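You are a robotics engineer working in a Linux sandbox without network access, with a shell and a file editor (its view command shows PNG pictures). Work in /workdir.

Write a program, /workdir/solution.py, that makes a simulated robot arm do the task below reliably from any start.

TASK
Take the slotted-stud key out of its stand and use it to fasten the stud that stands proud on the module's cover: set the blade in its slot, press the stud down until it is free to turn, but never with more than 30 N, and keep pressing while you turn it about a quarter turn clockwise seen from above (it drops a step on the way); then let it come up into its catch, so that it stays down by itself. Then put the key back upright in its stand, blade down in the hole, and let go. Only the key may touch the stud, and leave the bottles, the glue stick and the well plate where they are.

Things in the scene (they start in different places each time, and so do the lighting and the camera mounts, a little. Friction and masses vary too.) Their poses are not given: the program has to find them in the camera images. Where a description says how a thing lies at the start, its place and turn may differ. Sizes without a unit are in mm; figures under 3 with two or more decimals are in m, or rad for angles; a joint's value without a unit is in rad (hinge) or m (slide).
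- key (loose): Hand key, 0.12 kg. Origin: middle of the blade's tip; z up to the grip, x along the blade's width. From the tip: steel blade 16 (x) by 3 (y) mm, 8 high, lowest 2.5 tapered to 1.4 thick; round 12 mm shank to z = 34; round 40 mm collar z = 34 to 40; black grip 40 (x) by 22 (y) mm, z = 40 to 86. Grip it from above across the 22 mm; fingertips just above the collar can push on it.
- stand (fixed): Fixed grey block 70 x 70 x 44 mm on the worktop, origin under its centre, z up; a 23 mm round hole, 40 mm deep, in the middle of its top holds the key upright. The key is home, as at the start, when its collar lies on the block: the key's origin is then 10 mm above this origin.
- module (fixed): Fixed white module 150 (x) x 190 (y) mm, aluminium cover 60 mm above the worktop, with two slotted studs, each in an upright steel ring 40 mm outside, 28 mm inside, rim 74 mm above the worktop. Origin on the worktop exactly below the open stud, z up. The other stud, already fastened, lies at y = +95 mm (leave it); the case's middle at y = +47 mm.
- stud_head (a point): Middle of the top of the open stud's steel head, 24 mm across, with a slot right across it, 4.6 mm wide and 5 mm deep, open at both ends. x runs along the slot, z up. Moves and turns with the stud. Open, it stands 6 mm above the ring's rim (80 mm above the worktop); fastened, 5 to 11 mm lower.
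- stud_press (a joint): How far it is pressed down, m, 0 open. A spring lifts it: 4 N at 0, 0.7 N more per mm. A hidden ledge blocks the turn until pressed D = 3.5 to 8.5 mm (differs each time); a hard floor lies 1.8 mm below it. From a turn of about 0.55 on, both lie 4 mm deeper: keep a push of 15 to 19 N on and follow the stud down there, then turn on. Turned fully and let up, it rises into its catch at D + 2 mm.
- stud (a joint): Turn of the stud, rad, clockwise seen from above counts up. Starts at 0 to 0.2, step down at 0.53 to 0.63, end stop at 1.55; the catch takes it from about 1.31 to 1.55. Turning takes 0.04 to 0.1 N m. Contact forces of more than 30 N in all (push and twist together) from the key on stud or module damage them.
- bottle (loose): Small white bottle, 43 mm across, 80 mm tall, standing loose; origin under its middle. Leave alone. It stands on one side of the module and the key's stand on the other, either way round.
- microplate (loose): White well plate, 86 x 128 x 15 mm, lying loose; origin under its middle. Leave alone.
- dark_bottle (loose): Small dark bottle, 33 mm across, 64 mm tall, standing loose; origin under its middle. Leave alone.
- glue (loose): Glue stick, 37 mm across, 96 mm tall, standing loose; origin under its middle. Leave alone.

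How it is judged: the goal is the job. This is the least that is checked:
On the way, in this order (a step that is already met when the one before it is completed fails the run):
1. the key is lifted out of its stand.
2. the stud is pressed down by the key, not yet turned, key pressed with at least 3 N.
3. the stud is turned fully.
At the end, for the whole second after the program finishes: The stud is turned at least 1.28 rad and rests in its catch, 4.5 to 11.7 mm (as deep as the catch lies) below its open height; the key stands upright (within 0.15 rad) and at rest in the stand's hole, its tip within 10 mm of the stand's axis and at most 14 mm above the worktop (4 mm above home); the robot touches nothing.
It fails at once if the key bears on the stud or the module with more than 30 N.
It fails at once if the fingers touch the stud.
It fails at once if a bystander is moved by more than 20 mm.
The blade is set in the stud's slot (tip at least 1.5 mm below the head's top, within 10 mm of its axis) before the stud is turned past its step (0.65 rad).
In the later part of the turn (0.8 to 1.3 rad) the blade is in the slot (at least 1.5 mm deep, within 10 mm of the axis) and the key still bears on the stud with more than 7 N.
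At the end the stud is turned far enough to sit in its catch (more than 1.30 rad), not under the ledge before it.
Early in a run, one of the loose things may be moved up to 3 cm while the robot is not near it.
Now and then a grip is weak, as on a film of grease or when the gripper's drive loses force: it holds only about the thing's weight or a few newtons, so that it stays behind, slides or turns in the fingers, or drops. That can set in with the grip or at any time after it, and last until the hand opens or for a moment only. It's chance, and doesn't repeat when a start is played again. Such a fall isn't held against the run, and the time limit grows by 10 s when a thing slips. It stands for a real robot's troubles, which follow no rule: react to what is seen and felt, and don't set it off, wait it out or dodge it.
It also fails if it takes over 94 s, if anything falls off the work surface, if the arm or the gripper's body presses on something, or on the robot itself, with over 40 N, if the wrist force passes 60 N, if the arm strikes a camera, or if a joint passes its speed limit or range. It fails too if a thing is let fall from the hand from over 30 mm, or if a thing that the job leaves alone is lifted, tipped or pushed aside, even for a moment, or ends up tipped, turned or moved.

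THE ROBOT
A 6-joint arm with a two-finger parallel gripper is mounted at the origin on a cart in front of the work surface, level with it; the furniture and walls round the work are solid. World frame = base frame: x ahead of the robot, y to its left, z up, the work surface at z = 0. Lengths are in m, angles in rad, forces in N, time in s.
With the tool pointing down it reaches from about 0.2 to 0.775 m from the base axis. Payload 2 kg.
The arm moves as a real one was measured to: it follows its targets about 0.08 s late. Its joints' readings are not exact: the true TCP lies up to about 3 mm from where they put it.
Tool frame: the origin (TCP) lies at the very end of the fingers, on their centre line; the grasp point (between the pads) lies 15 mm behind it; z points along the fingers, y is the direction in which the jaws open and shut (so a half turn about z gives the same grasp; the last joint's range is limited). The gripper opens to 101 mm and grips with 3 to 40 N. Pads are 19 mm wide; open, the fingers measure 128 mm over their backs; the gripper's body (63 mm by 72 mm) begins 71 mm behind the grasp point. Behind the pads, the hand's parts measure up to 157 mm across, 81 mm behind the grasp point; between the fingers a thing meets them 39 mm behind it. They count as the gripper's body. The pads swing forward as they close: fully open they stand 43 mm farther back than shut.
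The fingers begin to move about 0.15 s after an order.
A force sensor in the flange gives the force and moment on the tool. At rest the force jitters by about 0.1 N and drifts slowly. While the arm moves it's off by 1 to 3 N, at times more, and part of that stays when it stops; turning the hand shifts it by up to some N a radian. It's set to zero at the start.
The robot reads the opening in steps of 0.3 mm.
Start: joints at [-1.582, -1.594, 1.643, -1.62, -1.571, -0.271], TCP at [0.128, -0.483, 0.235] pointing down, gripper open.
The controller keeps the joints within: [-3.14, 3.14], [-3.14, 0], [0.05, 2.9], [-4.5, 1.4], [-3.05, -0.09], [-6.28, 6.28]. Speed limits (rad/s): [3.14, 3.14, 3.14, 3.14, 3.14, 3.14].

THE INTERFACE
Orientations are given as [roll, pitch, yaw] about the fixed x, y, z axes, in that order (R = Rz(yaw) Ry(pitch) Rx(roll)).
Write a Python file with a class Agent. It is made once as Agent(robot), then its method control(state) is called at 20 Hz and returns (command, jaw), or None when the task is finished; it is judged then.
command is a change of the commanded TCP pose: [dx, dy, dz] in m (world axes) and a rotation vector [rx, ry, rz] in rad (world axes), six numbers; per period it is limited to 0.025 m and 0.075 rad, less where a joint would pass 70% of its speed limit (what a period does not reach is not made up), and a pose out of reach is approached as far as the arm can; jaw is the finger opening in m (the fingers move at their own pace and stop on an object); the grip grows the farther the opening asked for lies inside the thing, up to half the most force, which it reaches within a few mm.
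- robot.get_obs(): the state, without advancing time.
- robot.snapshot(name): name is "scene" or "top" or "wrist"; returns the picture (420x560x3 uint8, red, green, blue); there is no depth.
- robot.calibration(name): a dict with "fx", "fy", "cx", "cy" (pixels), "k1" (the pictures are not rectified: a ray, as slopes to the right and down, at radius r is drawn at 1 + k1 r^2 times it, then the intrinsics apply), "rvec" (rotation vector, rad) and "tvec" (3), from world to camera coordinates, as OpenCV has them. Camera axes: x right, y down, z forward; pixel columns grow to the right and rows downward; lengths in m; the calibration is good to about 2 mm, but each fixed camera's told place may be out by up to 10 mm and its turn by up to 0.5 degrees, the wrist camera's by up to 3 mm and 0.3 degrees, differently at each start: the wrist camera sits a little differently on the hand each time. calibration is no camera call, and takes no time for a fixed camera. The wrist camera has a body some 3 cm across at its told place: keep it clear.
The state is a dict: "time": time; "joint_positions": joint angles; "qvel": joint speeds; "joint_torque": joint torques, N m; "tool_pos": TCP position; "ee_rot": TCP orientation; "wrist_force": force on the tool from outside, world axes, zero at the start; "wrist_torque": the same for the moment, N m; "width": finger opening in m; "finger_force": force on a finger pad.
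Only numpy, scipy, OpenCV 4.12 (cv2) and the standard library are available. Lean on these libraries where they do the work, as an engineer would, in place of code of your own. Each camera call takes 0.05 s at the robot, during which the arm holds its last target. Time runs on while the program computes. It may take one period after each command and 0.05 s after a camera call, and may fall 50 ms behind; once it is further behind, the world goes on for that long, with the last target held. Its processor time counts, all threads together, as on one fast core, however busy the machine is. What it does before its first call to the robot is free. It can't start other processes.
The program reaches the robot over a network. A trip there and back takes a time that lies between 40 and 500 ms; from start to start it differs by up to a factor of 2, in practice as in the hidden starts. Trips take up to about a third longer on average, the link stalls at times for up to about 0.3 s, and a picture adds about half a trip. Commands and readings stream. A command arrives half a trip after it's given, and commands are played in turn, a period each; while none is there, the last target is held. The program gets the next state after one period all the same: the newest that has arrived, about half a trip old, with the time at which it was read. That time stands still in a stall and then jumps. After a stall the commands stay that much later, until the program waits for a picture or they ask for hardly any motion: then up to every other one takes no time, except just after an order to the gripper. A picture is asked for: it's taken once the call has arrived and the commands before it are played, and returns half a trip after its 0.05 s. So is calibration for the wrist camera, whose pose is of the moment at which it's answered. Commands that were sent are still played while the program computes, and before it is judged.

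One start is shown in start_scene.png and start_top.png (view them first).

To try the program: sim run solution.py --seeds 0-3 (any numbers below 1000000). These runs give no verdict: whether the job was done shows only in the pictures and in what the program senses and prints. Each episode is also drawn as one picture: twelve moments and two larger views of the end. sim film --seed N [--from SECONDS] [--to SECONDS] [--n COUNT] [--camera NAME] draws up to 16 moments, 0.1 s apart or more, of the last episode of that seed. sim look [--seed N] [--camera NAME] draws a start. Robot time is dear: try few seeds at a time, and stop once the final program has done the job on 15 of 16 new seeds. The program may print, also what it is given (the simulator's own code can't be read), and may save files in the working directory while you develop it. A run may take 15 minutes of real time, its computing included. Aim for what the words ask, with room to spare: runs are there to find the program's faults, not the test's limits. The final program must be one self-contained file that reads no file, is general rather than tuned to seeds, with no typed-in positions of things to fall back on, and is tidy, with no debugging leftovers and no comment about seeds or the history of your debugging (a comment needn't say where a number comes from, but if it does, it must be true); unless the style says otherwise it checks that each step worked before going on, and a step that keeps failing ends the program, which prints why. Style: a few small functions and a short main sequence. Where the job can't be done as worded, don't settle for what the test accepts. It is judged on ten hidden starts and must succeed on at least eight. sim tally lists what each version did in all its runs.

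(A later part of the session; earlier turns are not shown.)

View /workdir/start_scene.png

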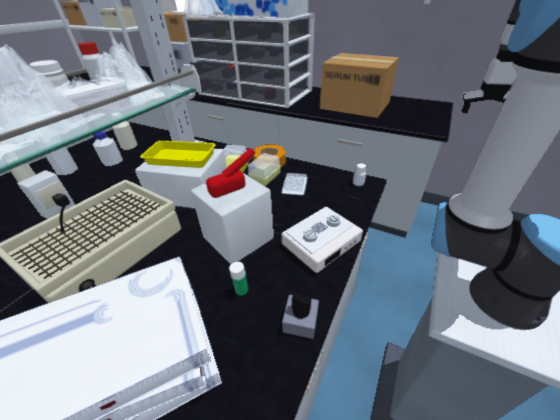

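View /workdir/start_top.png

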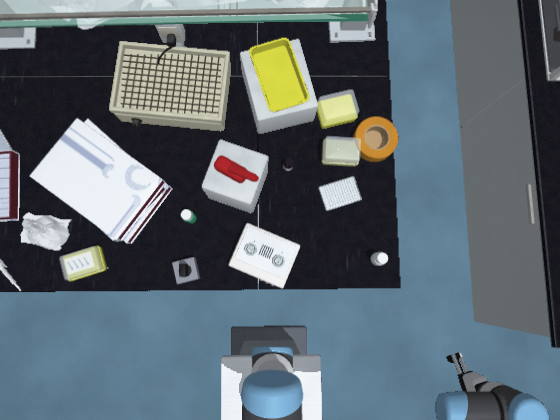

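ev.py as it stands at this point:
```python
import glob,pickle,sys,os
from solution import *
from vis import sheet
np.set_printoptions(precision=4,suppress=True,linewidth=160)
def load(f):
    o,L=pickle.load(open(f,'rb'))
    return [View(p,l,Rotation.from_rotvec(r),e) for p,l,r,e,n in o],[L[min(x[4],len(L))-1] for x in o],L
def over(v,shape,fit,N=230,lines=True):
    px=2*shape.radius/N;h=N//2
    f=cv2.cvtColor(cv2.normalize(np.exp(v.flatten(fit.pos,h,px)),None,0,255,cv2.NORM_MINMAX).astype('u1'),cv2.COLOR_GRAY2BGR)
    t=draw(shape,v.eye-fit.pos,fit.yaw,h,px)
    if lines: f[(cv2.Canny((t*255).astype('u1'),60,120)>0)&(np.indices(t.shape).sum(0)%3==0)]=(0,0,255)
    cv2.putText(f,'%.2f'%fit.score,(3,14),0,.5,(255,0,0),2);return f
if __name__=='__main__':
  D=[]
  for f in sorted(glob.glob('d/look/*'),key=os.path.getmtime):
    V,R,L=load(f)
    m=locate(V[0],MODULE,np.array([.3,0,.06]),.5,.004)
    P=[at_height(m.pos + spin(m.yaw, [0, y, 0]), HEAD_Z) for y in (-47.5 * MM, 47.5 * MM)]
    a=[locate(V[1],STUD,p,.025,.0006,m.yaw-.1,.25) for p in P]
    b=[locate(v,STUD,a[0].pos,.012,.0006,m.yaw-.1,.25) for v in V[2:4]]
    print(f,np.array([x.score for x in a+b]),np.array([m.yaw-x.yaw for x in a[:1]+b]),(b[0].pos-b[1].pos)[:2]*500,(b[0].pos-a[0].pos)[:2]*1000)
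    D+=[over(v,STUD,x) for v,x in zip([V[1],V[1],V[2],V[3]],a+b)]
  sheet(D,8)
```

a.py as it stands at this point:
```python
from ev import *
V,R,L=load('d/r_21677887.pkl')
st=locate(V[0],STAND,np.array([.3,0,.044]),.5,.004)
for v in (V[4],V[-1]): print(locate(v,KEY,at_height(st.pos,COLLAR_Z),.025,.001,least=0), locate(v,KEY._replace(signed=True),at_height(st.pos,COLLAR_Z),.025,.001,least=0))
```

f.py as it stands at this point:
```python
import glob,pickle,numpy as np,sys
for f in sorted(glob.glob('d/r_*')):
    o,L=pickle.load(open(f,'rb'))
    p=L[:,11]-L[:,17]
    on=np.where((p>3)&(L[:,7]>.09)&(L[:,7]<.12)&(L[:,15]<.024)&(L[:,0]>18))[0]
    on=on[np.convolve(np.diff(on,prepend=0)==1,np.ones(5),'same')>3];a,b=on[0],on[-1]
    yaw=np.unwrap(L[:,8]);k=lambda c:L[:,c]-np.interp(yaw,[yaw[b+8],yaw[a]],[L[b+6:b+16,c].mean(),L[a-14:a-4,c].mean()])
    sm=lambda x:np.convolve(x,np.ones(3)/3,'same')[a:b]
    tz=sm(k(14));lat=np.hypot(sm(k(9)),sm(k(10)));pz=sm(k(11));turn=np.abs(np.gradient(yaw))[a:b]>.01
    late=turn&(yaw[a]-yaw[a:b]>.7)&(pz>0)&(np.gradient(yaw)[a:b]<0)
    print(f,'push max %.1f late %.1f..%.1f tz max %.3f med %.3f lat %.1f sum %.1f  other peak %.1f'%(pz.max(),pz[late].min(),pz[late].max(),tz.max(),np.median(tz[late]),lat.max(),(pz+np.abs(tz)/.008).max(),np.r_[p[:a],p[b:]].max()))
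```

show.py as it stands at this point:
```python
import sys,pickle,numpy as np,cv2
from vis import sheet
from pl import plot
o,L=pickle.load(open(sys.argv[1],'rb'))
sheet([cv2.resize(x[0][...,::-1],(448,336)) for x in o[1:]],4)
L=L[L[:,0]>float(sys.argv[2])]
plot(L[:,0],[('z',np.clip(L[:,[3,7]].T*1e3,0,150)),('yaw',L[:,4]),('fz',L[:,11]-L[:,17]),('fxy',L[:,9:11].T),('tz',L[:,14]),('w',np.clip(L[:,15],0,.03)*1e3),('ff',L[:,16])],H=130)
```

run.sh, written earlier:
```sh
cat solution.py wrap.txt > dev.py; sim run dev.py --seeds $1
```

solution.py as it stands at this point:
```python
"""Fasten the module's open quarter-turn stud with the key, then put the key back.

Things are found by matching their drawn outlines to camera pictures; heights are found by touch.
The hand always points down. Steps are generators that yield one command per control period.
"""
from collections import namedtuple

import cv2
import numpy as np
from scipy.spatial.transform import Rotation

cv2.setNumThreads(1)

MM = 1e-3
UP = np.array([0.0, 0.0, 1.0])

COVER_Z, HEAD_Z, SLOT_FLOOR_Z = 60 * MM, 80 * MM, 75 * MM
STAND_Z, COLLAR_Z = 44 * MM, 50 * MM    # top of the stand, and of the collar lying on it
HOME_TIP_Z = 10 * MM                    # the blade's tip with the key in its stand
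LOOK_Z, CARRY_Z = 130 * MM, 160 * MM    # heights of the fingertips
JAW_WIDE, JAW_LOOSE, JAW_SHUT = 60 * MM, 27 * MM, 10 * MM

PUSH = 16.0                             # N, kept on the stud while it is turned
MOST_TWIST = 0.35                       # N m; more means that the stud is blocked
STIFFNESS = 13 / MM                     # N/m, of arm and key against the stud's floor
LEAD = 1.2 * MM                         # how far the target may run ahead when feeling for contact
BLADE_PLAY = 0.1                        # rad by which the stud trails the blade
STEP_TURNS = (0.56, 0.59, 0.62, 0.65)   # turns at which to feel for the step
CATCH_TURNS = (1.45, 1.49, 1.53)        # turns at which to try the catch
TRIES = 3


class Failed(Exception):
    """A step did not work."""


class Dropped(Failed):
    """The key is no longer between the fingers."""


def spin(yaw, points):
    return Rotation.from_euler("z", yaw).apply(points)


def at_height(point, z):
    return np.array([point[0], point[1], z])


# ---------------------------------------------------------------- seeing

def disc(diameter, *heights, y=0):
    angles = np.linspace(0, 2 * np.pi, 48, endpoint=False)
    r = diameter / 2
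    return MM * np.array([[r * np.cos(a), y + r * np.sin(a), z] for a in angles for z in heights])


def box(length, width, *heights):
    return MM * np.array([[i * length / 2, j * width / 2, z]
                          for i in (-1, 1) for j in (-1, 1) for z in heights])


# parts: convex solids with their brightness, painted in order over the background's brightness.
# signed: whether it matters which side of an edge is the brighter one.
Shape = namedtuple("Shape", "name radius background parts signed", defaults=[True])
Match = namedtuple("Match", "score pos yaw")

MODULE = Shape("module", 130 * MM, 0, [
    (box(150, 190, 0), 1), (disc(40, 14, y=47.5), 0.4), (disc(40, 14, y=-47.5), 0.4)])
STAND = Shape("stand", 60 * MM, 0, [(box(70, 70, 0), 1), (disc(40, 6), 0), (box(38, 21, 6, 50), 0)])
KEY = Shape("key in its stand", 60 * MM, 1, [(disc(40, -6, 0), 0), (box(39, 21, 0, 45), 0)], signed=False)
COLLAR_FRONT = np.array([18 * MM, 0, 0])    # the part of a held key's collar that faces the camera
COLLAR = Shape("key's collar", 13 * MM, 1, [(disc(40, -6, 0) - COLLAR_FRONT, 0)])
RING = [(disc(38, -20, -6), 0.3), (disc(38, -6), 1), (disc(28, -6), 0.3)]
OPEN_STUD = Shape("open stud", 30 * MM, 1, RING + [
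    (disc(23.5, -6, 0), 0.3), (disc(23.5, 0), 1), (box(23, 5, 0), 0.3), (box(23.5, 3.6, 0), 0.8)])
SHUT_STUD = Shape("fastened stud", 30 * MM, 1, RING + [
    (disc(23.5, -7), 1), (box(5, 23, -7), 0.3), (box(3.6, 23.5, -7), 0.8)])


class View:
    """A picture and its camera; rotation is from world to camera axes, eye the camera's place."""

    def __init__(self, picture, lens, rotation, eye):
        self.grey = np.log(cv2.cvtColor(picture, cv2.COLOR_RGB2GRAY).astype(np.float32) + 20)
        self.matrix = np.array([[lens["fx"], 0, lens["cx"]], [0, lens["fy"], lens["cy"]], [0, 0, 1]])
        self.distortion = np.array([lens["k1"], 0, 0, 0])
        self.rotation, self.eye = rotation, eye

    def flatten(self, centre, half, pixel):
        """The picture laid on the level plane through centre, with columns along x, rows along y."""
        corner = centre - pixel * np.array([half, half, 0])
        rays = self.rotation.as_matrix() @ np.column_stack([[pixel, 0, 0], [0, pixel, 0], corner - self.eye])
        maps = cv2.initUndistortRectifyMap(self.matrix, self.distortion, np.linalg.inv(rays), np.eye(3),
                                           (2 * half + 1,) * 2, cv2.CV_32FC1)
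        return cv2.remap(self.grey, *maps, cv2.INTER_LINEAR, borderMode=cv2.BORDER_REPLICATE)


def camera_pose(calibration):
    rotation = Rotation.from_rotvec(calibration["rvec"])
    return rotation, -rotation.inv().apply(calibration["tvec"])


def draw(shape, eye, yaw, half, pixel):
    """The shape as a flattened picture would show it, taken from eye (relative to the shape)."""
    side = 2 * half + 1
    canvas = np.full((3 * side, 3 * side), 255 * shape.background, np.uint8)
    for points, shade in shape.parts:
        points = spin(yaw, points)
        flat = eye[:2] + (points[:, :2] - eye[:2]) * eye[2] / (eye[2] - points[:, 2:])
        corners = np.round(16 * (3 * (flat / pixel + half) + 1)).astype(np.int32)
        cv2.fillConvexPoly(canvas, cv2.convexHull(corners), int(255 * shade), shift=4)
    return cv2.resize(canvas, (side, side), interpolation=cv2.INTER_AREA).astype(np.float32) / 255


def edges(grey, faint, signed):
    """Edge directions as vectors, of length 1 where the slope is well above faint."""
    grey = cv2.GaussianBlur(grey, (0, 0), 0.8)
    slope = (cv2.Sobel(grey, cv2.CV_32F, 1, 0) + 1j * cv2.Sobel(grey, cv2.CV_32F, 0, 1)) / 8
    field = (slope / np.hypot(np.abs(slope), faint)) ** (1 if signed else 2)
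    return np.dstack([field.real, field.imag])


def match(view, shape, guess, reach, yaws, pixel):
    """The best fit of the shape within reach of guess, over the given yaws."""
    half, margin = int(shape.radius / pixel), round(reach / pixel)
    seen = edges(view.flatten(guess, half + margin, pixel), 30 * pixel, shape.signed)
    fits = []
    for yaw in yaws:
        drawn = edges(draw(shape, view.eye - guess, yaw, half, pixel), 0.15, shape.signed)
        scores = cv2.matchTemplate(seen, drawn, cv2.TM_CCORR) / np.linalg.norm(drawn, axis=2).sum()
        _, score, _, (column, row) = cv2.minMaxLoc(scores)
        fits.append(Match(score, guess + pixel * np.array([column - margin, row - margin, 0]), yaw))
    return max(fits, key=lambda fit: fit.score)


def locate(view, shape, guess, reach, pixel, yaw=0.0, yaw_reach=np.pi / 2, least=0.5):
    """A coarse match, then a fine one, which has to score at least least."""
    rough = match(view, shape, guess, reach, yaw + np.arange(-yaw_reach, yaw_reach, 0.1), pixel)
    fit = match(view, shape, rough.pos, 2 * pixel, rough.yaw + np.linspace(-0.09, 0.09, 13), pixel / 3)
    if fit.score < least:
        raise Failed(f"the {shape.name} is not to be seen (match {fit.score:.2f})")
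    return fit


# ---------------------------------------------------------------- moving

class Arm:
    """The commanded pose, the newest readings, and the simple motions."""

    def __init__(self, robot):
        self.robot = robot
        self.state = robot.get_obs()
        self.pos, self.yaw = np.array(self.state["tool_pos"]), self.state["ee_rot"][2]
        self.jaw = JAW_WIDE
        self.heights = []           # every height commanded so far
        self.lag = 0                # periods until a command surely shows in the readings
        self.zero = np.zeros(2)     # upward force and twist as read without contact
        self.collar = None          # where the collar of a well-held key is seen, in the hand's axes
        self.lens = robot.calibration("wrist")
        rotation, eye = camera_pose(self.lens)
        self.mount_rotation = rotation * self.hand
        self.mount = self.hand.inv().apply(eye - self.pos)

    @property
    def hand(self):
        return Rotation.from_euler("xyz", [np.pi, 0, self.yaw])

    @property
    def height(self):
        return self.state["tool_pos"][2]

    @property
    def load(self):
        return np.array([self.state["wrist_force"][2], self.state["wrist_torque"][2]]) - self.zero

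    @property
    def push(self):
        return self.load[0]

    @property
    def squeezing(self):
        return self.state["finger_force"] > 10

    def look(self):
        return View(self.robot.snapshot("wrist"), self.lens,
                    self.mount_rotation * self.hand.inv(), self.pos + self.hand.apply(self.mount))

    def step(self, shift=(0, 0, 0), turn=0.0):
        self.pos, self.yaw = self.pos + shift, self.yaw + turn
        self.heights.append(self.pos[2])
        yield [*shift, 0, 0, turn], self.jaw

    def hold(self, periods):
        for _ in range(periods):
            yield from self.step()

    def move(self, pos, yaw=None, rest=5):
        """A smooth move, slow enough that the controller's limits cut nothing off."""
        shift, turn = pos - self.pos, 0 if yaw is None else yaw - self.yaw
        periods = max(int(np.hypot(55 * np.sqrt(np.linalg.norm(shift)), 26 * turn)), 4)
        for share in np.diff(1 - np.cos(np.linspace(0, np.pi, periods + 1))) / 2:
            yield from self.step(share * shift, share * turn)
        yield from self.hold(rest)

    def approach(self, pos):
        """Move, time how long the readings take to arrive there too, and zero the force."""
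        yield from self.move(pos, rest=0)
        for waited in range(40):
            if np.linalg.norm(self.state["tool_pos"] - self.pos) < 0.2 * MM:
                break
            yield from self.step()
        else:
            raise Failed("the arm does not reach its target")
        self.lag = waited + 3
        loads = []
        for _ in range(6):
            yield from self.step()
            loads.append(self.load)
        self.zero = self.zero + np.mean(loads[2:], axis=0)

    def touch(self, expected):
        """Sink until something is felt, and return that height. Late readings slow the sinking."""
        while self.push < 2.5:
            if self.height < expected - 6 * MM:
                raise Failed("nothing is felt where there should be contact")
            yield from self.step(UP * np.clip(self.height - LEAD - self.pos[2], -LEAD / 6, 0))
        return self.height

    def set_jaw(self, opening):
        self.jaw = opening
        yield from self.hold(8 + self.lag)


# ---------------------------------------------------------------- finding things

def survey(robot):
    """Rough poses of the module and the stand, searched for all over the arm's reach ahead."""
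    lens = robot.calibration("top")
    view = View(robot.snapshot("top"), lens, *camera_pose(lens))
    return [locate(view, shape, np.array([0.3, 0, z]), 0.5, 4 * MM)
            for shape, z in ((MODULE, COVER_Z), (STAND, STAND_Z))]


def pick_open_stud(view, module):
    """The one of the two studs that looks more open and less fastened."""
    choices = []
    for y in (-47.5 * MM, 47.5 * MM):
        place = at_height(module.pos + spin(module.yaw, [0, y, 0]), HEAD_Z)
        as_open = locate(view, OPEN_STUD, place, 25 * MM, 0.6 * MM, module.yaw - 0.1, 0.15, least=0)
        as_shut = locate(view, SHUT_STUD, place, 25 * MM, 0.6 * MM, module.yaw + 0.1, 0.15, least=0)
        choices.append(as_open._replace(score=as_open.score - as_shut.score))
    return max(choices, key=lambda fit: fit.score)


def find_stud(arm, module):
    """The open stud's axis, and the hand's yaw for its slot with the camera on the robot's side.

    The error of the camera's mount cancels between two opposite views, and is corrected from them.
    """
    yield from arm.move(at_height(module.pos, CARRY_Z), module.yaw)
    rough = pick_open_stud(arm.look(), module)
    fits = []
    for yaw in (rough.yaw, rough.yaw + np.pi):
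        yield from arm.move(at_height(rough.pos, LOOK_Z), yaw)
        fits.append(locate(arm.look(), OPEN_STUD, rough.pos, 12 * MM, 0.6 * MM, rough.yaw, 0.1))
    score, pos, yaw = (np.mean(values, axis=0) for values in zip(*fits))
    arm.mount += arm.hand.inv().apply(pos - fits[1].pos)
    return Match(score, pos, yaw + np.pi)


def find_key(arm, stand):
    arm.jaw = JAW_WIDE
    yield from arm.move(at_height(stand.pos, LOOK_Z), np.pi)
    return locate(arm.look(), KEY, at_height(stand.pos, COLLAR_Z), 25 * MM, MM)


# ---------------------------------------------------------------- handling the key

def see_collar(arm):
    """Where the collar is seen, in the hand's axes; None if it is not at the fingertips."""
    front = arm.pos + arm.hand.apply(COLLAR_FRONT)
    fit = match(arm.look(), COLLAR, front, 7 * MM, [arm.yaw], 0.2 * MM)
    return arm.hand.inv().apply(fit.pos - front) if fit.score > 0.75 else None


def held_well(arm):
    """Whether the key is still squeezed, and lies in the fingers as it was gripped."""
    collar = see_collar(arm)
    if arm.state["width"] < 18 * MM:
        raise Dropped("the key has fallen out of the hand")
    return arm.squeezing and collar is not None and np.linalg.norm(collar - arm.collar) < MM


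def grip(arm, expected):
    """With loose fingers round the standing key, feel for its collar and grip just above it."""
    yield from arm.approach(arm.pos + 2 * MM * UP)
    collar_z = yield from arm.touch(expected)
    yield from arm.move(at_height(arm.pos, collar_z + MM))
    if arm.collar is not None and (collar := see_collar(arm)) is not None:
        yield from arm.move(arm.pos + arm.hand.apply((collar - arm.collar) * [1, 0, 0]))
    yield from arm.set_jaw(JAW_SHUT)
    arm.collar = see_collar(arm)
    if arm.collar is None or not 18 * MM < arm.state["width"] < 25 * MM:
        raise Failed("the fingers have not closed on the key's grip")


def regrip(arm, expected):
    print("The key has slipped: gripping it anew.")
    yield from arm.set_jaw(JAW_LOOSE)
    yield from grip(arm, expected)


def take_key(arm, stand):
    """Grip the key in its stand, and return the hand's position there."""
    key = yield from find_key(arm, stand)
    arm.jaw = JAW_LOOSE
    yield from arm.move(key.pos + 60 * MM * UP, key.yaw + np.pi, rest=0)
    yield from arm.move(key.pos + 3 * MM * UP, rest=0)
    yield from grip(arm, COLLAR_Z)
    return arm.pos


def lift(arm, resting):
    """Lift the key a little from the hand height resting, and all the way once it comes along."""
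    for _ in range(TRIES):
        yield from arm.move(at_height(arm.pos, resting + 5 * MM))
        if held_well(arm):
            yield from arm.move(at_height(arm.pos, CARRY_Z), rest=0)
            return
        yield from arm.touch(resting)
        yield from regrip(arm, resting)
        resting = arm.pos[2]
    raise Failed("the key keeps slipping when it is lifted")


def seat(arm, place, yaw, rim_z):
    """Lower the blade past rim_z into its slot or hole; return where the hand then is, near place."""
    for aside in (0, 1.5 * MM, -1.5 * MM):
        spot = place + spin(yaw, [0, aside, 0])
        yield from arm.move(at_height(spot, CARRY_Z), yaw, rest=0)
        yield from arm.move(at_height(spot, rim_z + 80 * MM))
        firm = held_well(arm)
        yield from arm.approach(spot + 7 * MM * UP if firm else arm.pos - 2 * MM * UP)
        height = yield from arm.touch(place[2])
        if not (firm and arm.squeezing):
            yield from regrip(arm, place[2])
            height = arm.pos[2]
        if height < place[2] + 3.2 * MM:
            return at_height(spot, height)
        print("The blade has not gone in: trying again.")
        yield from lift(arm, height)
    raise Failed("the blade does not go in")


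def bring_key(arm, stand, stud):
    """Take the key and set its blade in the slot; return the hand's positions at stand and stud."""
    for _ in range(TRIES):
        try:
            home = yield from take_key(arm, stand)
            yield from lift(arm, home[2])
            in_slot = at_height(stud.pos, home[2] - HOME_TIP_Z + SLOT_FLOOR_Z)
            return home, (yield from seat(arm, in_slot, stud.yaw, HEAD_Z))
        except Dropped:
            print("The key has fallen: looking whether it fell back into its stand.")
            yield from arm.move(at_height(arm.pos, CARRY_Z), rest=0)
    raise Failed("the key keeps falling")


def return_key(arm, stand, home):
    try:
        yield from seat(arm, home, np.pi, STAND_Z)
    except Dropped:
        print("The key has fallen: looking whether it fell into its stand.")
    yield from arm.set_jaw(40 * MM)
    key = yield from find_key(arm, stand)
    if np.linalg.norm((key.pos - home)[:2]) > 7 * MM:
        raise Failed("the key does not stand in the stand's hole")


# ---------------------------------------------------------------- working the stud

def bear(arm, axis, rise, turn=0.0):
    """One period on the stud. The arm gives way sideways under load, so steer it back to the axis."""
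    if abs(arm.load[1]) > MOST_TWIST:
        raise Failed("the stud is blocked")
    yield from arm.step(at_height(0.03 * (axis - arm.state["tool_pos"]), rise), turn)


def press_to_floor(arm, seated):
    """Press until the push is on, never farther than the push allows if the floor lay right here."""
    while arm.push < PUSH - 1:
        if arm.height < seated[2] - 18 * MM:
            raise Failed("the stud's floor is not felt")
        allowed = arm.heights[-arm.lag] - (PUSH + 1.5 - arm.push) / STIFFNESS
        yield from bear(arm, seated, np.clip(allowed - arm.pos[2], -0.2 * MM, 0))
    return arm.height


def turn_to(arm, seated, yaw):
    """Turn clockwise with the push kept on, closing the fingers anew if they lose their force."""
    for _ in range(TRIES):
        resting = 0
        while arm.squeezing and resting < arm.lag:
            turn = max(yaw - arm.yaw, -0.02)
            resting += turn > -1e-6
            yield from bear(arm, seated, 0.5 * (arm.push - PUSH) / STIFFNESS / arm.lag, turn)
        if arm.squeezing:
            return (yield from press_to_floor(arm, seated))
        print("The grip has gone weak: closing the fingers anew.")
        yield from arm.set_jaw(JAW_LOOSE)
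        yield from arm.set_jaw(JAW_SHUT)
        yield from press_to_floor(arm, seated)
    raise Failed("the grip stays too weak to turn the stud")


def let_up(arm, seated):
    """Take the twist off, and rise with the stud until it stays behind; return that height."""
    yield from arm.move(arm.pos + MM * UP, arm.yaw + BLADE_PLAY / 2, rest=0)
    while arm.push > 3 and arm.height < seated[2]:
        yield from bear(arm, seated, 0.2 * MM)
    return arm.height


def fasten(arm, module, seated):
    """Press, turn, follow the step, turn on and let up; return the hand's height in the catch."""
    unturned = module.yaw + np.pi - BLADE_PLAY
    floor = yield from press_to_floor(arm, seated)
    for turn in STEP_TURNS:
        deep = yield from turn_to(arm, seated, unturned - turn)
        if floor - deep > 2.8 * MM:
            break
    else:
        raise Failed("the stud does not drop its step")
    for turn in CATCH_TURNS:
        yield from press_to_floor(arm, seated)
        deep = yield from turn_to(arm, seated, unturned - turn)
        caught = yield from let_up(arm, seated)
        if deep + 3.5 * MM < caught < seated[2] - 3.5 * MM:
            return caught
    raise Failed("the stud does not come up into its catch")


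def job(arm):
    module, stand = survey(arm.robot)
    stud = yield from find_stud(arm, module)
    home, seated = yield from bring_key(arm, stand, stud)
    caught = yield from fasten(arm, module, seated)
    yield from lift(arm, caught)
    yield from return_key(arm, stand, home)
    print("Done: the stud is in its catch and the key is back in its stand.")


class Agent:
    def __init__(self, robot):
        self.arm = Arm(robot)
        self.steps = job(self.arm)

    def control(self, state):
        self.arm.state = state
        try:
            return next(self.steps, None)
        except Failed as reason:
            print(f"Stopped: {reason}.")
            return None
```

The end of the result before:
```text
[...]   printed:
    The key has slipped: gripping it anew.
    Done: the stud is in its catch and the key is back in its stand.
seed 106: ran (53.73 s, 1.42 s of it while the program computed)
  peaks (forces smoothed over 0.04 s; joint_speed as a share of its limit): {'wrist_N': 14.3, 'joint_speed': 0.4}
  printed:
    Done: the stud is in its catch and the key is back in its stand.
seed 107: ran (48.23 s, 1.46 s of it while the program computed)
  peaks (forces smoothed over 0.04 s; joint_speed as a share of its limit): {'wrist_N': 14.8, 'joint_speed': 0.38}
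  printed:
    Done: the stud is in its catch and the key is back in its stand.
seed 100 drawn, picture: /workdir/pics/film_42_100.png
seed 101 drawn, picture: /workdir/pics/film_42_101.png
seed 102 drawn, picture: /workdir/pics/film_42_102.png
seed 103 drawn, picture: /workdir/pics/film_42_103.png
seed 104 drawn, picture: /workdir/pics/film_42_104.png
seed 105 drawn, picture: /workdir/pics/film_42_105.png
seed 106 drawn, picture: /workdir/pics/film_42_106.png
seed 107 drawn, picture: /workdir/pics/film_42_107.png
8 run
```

```bash
cd /workdir; sim film --seed 102 --from 11 --to 14.5 --n 12 --camera wrist
```

View /workdir/pics/film_42_102.png

```text
picture: /workdir/pics/part_0_102.png
```

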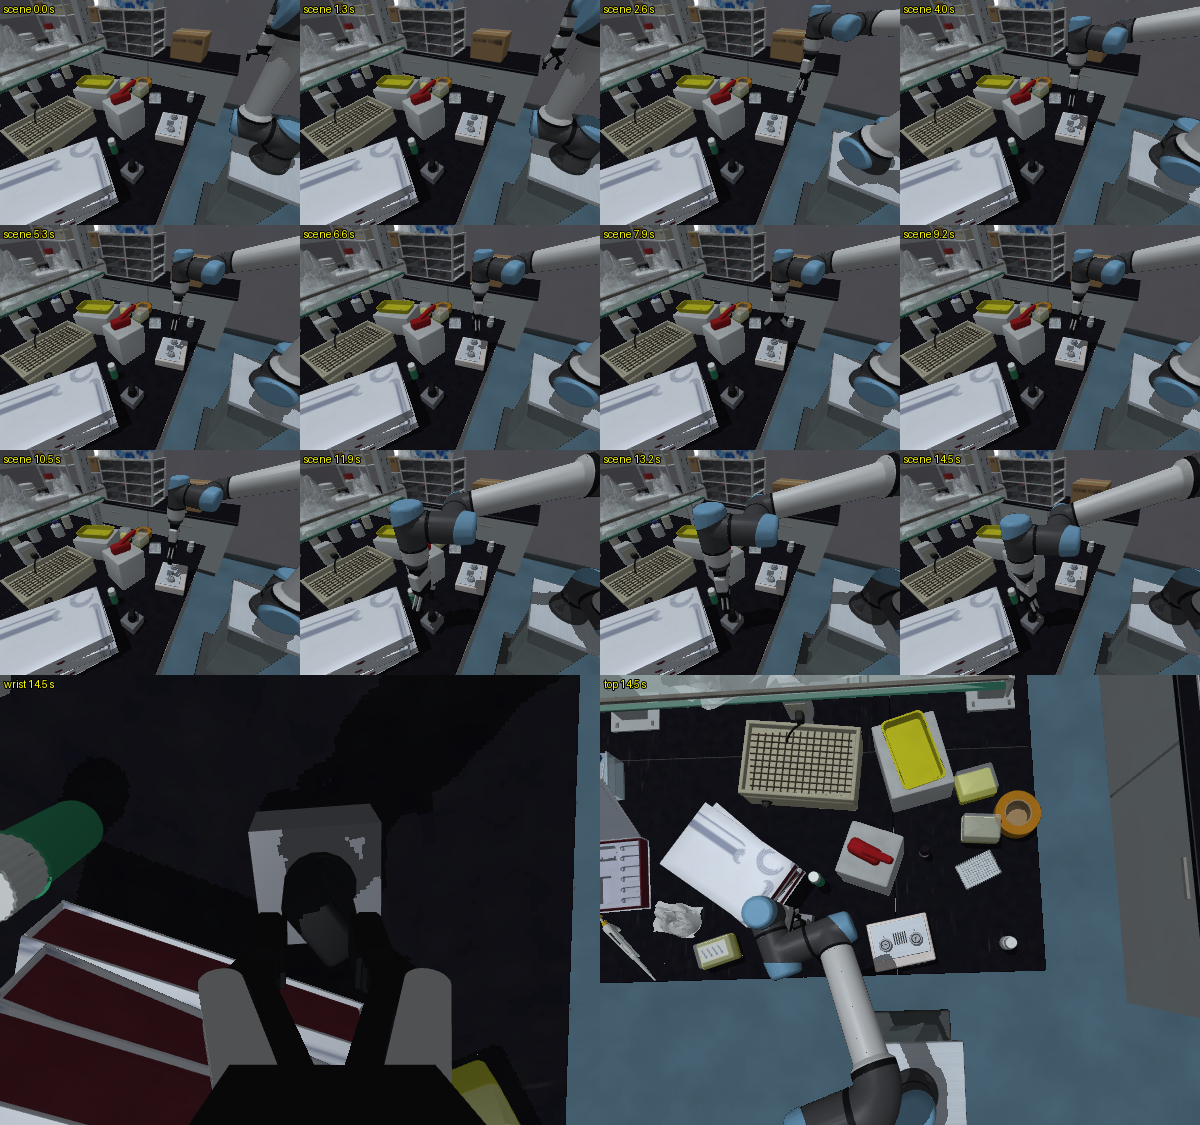

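```bash
cd /workdir; mv d/r_* d/old/; cat solution.py wrap.txt > probe.py; cat >> probe.py <<'E'
def job(arm):
    module, stand = survey(arm.robot)
    print(stand)
    key=yield from find_key(arm,stand); print(key)
    yield from arm.move(at_height(key.pos,LOOK_Z),np.pi+stand.yaw); arm.look()
E
sim run probe.py --seeds 102,106 | grep -v drawn; cat > a.py <<'E'
from ev import *
D=[]
for f in sorted(glob.glob('d/r_*'))+sorted(glob.glob('d/old/*')):
    V,R,L=load(f);st=locate(V[0],STAND,np.array([.3,0,.044]),.5,.004)
    for v in (V[1:3] if len(V)==3 else V[4:5]):
        k=locate(v,KEY,at_height(st.pos,COLLAR_Z),.025,.001,least=0)
        sc=[match(v,KEY,k.pos,.002,[y],.001).score for y in np.arange(-1.5,1.6,.2)]
        print('%.2f %.2f'%(st.yaw,k.yaw),np.round(sc,2));D.append(over(v,KEY,k,280))
sheet(D,6)
E
python a.py
```

View /workdir/m.png

```text
seed 102: ran (11.02 s, 0.62 s of it while the program computed)
  peaks (forces smoothed over 0.04 s; joint_speed as a share of its limit): {'wrist_N': 2.26, 'joint_speed': 0.38}
  printed:
    d/r_21909657.pkl
    Match(score=0.8563165664672852, pos=array([0.5333, 0.344 , 0.044 ]), yaw=np.float64(1.4142036732051062))
    Match(score=0.584115743637085, pos=array([0.522, 0.334, 0.05 ]), yaw=np.float64(1.339203673205106))
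seed 106: ran (10.6 s, 0.65 s of it while the program computed)
  peaks (forces smoothed over 0.04 s; joint_speed as a share of its limit): {'wrist_N': 1.16, 'joint_speed': 0.38}
  printed:
    d/r_21909703.pkl
    Match(score=0.8285921812057495, pos=array([ 0.52 , -0.276,  0.044]), yaw=np.float64(1.1292036732051058))
    Match(score=0.6842342615127563, pos=array([ 0.5203, -0.2717,  0.05  ]), yaw=np.float64(-0.6857963267948958))
2 run
1.41 1.34 [0.53 0.58 0.66 0.56 0.41 0.34 0.28 0.23 0.22 0.24 0.32 0.36 0.48 0.56 0.6  0.58]
1.41 -1.18 [0.53 0.63 0.67 0.4  0.32 0.31 0.41 0.36 0.25 0.23 0.25 0.28 0.29 0.42 0.46 0.5 ]
1.13 -0.69 [0.52 0.47 0.5  0.57 0.67 0.56 0.38 0.35 0.38 0.37 0.36 0.4  0.5  0.53 0.5  0.54]
1.13 -0.76 [0.37 0.4  0.49 0.63 0.71 0.67 0.54 0.49 0.55 0.51 0.44 0.32 0.29 0.29 0.3  0.33]
1.37 0.53 [0.36 0.28 0.27 0.28 0.29 0.32 0.39 0.41 0.45 0.49 0.73 0.56 0.43 0.37 0.4  0.44]
-1.59 0.26 [0.21 0.27 0.22 0.26 0.32 0.34 0.43 0.56 0.66 0.73 0.53 0.39 0.32 0.3  0.29 0.23]
1.41 0.09 [0.34 0.31 0.3  0.34 0.38 0.43 0.51 0.63 0.72 0.53 0.44 0.38 0.36 0.33 0.38 0.38]
0.24 0.31 [0.25 0.33 0.27 0.27 0.33 0.39 0.49 0.49 0.58 0.72 0.52 0.38 0.34 0.32 0.28 0.23]
-0.47 -0.33 [0.31 0.32 0.35 0.36 0.41 0.56 0.7  0.56 0.57 0.57 0.45 0.4  0.42 0.52 0.4  0.3 ]
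0.13 0.48 [0.37 0.31 0.28 0.32 0.33 0.38 0.43 0.45 0.48 0.54 0.69 0.45 0.36 0.32 0.33 0.39]
0.21 0.49 [0.35 0.29 0.28 0.28 0.31 0.35 0.41 0.51 0.52 0.59 0.67 0.43 0.34 0.33 0.32 0.37]
-0.16 -0.22 [0.3  0.28 0.29 0.33 0.36 0.44 0.66 0.73 0.65 0.53 0.39 0.33 0.27 0.27 0.29 0.29]
1.16 -0.31 [0.32 0.33 0.37 0.41 0.42 0.53 0.7  0.51 0.5  0.46 0.45 0.4  0.4  0.4  0.39 0.33]
-1.40 0.12 [0.3  0.31 0.28 0.33 0.4  0.48 0.54 0.64 0.76 0.64 0.42 0.36 0.33 0.28 0.31 0.26]
1.11 -0.47 [0.36 0.37 0.41 0.46 0.5  0.75 0.56 0.44 0.45 0.41 0.38 0.34 0.41 0.49 0.38 0.37]
1.44 -0.30 [0.34 0.32 0.34 0.34 0.37 0.48 0.73 0.62 0.51 0.5  0.47 0.39 0.31 0.28 0.29 0.35]
-0.09 -0.08 [0.3  0.25 0.25 0.3  0.33 0.43 0.59 0.7  0.66 0.49 0.36 0.32 0.27 0.25 0.27 0.27]
-1.14 0.36 [0.28 0.38 0.44 0.34 0.35 0.43 0.55 0.58 0.66 0.74 0.61 0.4  0.33 0.33 0.29 0.27]
-1.39 0.46 [0.33 0.3  0.33 0.32 0.33 0.32 0.41 0.41 0.47 0.55 0.69 0.44 0.38 0.35 0.38 0.41]
```

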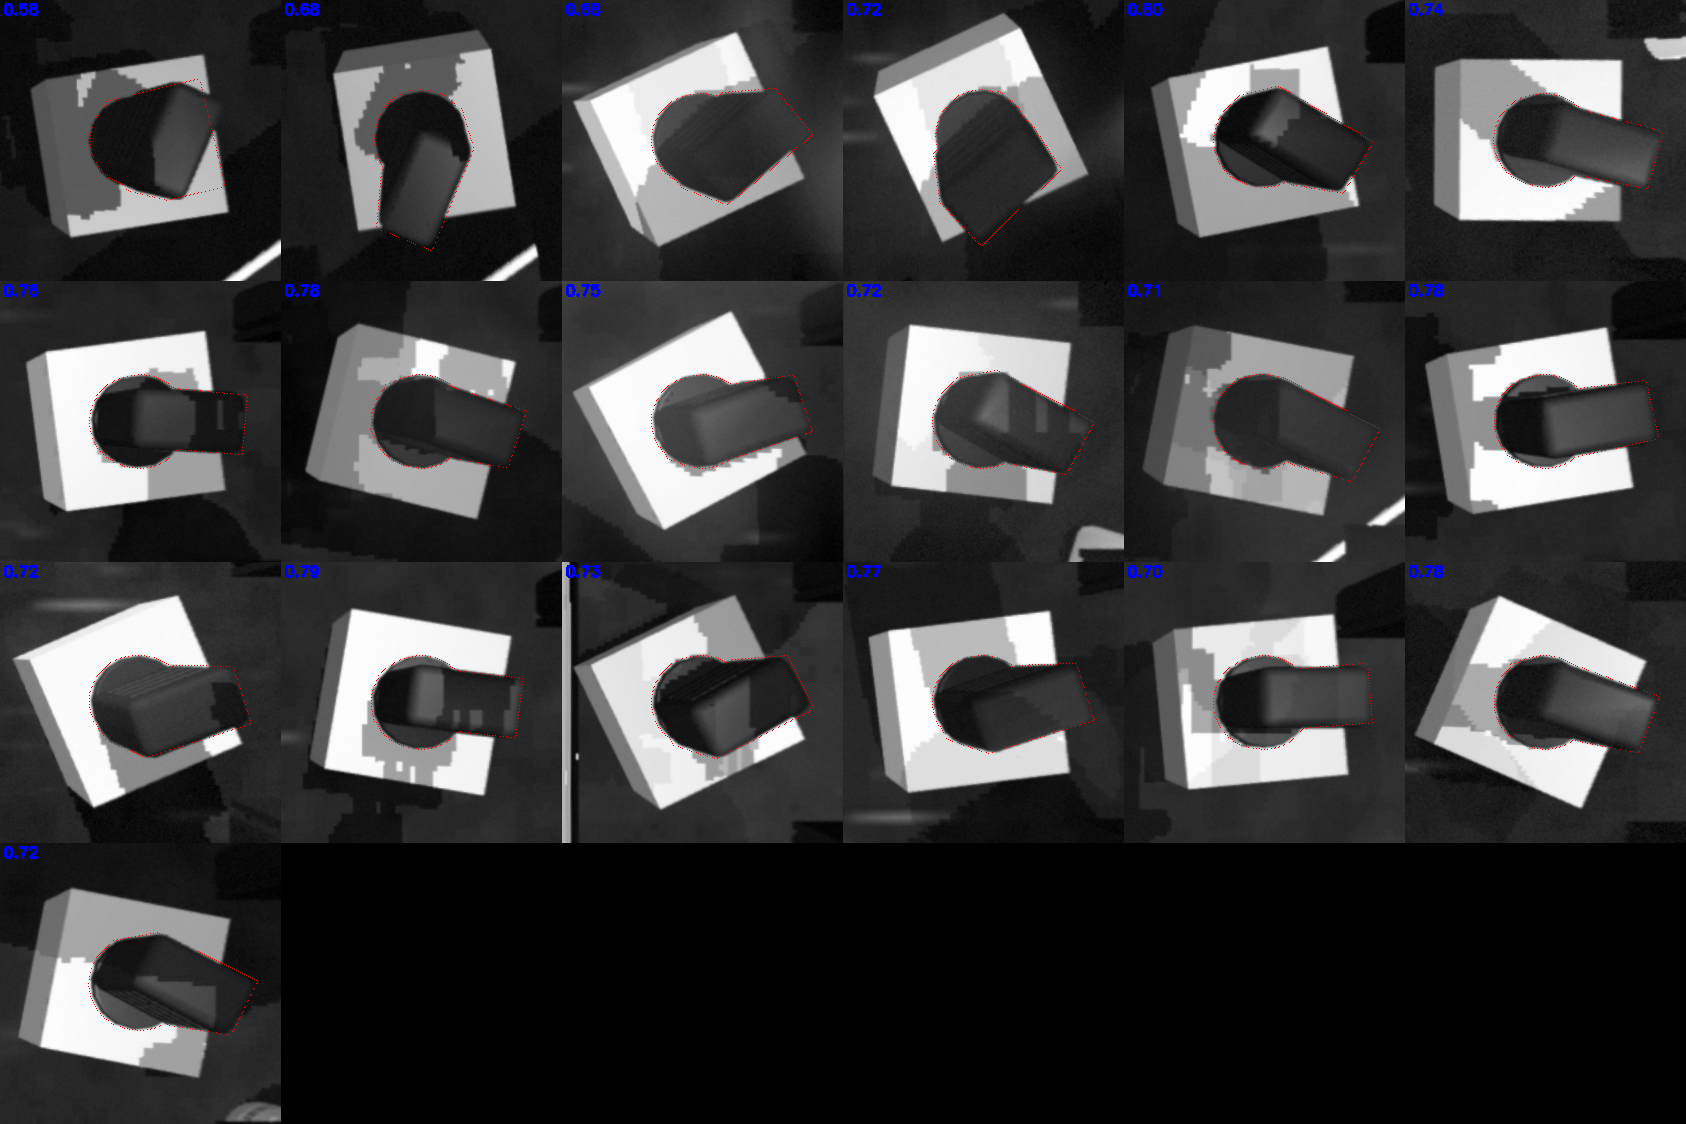

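```bash
cd /workdir; python - <<'E'
s=open('solution.py').read()
def rep(a,b):
    global s
    assert a in s,a
    s=s.replace(a,b)
a=s.index('def find_key');b=s.index('# ---------------------------------------------------------------- handling')
s=s[:a]+'''def find_key(arm, stand):
    """The key in its stand. Its yaw is only trusted when seen along its grip, so turn until it is."""
    arm.jaw = JAW_WIDE
    key = stand._replace(yaw=0.0)
    for _ in range(TRIES + 1):
        yield from arm.move(at_height(key.pos, LOOK_Z), key.yaw + np.pi)
        key = locate(arm.look(), KEY, at_height(key.pos, COLLAR_Z), 25 * MM, MM)
        if abs(np.sin(key.yaw - arm.yaw)) < 0.2:
            return key
    raise Failed("the key's yaw cannot be made out")


'''+s[b:]
rep('''    """With loose fingers round the standing key, feel for its collar and grip just above it."""
''','''    """With loose fingers round the standing key, feel for its collar and grip just above it."""
    yield from arm.set_jaw(JAW_LOOSE)
''')
rep('''    yield from arm.set_jaw(JAW_LOOSE)
    yield from grip(arm, expected)
''','''    yield from grip(arm, expected)
''')
rep('''    arm.jaw = JAW_LOOSE
    yield from arm.move(key.pos + 60''','''    yield from arm.move(key.pos + 60''')
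rep('''key.pos + 3 * MM * UP, rest=0)''','''key.pos + 4 * MM * UP, rest=2)''')
rep("JAW_SHUT = 60 * MM","JAW_SHUT = 54 * MM")
rep("arm.set_jaw(40 * MM)","arm.set_jaw(JAW_WIDE)")
rep('''    yield from arm.set_jaw(JAW_WIDE)
    key =''','''    yield from arm.set_jaw(JAW_WIDE)
    yield from arm.move(at_height(arm.pos, LOOK_Z), rest=0)
    key =''')
open('solution.py','w').write(s)
E
sim film --seed 103 --from 15 --to 62 --n 16 --camera wrist; rm d/r_*; sh run.sh 102,106 | grep -v drawn; python f.py
```

```text
picture: /workdir/pics/part_1_103.png
seed 102: ran (53.59 s, 1.85 s of it while the program computed)
  peaks (forces smoothed over 0.04 s; joint_speed as a share of its limit): {'wrist_N': 15.49, 'joint_speed': 0.43}
  printed:
    d/r_21969887.pkl
    Done: the stud is in its catch and the key is back in its stand.
seed 106: ran (60.61 s, 1.68 s of it while the program computed)
  peaks (forces smoothed over 0.04 s; joint_speed as a share of its limit): {'wrist_N': 14.71, 'joint_speed': 0.4}
  printed:
    d/r_21969931.pkl
    The key has slipped: gripping it anew.
    Done: the stud is in its catch and the key is back in its stand.
2 run
d/r_21969887.pkl push max 17.6 late 16.2..17.6 tz max 0.083 med 0.052 lat 2.5 sum 26.1  other peak 10.3
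d/r_21969931.pkl push max 17.2 late 15.8..17.2 tz max 0.074 med 0.038 lat 3.5 sum 25.1  other peak 10.7
```

```bash
cd /workdir; python show.py d/r_21969931.pkl 12
```

View /workdir/p.png

View /workdir/pics/part_1_103.png

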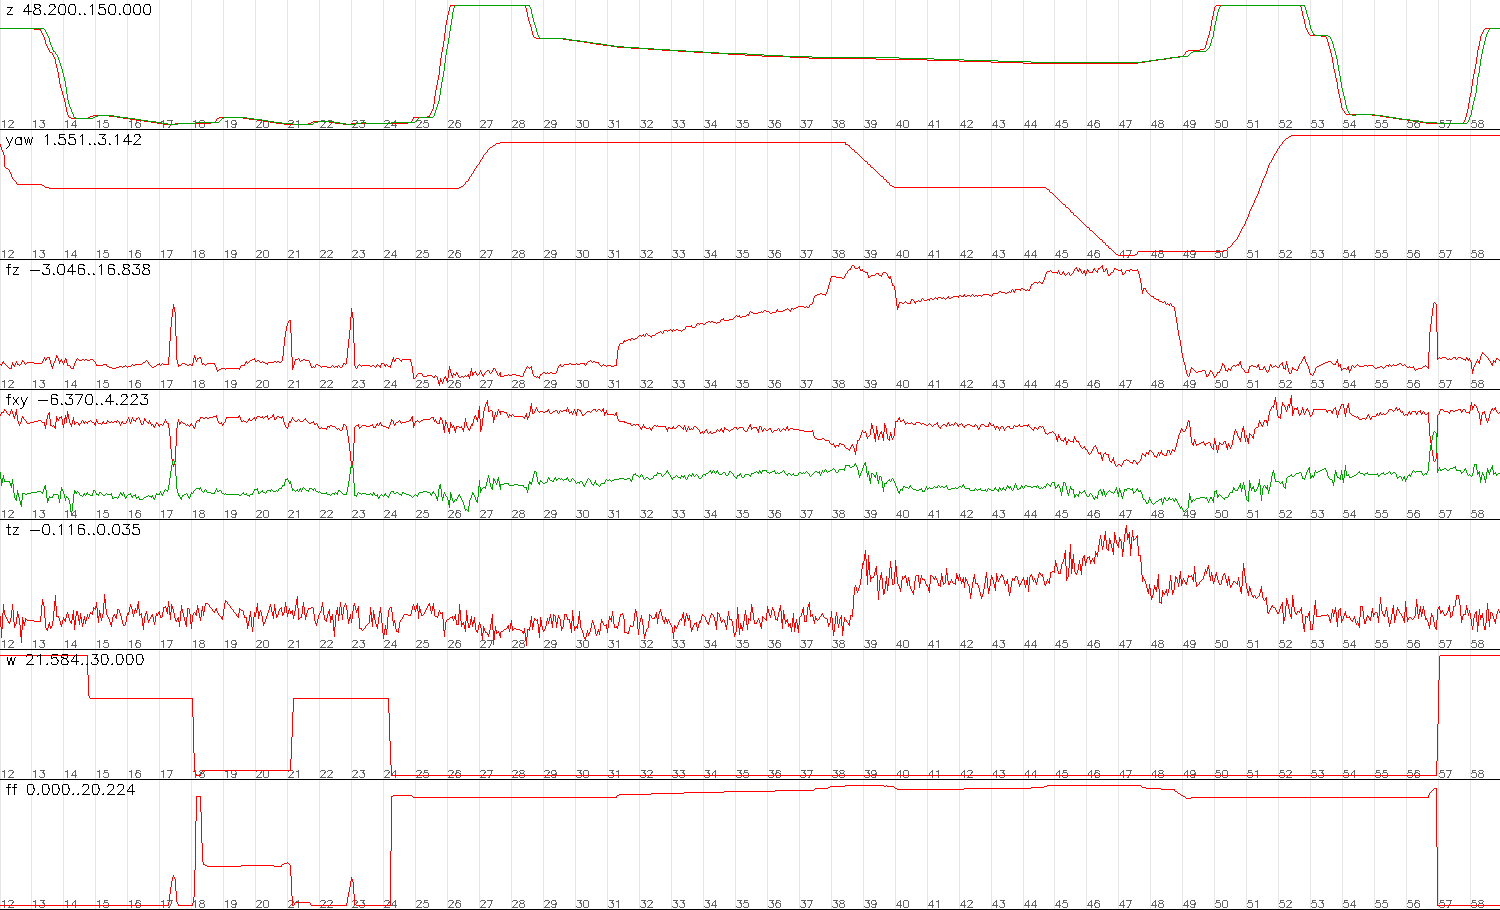

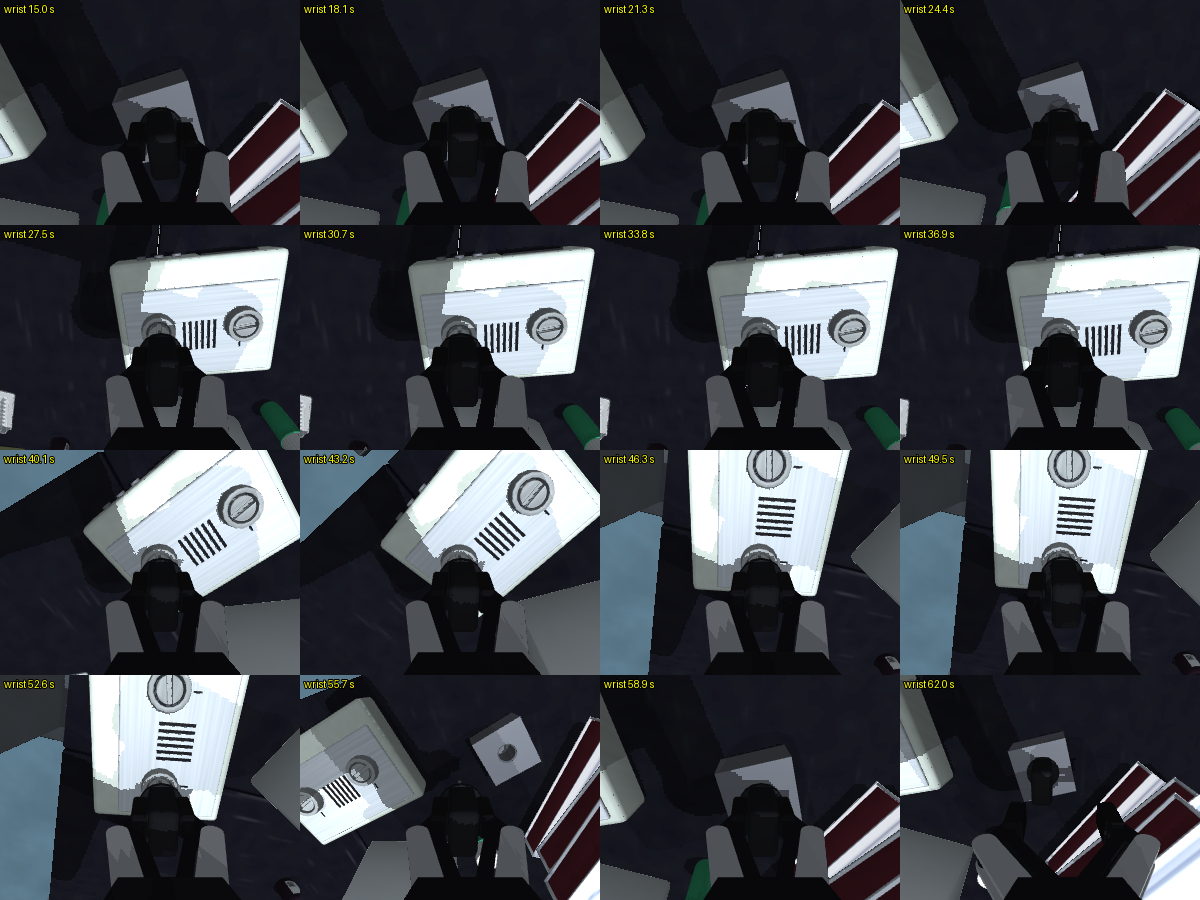

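```bash
cd /workdir; sim run solution.py --seeds 200-207 | grep -v drawn
```

```text
seed 200: ran (51.16 s, 1.76 s of it while the program computed)
  peaks (forces smoothed over 0.04 s; joint_speed as a share of its limit): {'wrist_N': 15.15, 'joint_speed': 0.41}
  printed:
    Done: the stud is in its catch and the key is back in its stand.
seed 201: ran (52.7 s, 1.82 s of it while the program computed)
  peaks (forces smoothed over 0.04 s; joint_speed as a share of its limit): {'wrist_N': 16.77, 'joint_speed': 0.38}
  printed:
    Done: the stud is in its catch and the key is back in its stand.
seed 202: ran (52.68 s, 1.47 s of it while the program computed)
  peaks (forces smoothed over 0.04 s; joint_speed as a share of its limit): {'wrist_N': 14.66, 'joint_speed': 0.41}
  printed:
    Done: the stud is in its catch and the key is back in its stand.
seed 203: ran (58.38 s, 1.62 s of it while the program computed)
  peaks (forces smoothed over 0.04 s; joint_speed as a share of its limit): {'wrist_N': 14.8, 'joint_speed': 0.38}
  printed:
    The key has slipped: gripping it anew.
    Done: the stud is in its catch and the key is back in its stand.
seed 204: ran (51.03 s, 1.41 s of it while the program computed)
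  peaks (forces smoothed over 0.04 s; joint_speed as a share of its limit): {'wrist_N': 14.89, 'joint_speed': 0.38}
  printed:
    Stopped: the arm does not reach its target.
seed 205: ran (63.43 s, 1.74 s of it while the program computed)
  peaks (forces smoothed over 0.04 s; joint_speed as a share of its limit): {'wrist_N': 21.86, 'joint_speed': 0.39}
  printed:
    The blade has not gone in: trying again.
    The key has slipped: gripping it anew.
    Done: the stud is in its catch and the key is back in its stand.
seed 206: ran (50.46 s, 1.63 s of it while the program computed)
  peaks (forces smoothed over 0.04 s; joint_speed as a share of its limit): {'wrist_N': 14.84, 'joint_speed': 0.38}
  printed:
    Done: the stud is in its catch and the key is back in its stand.
seed 207: ran (51.24 s, 1.45 s of it while the program computed)
  peaks (forces smoothed over 0.04 s; joint_speed as a share of its limit): {'wrist_N': 14.53, 'joint_speed': 0.38}
  printed:
    Done: the stud is in its catch and the key is back in its stand.
8 run
```

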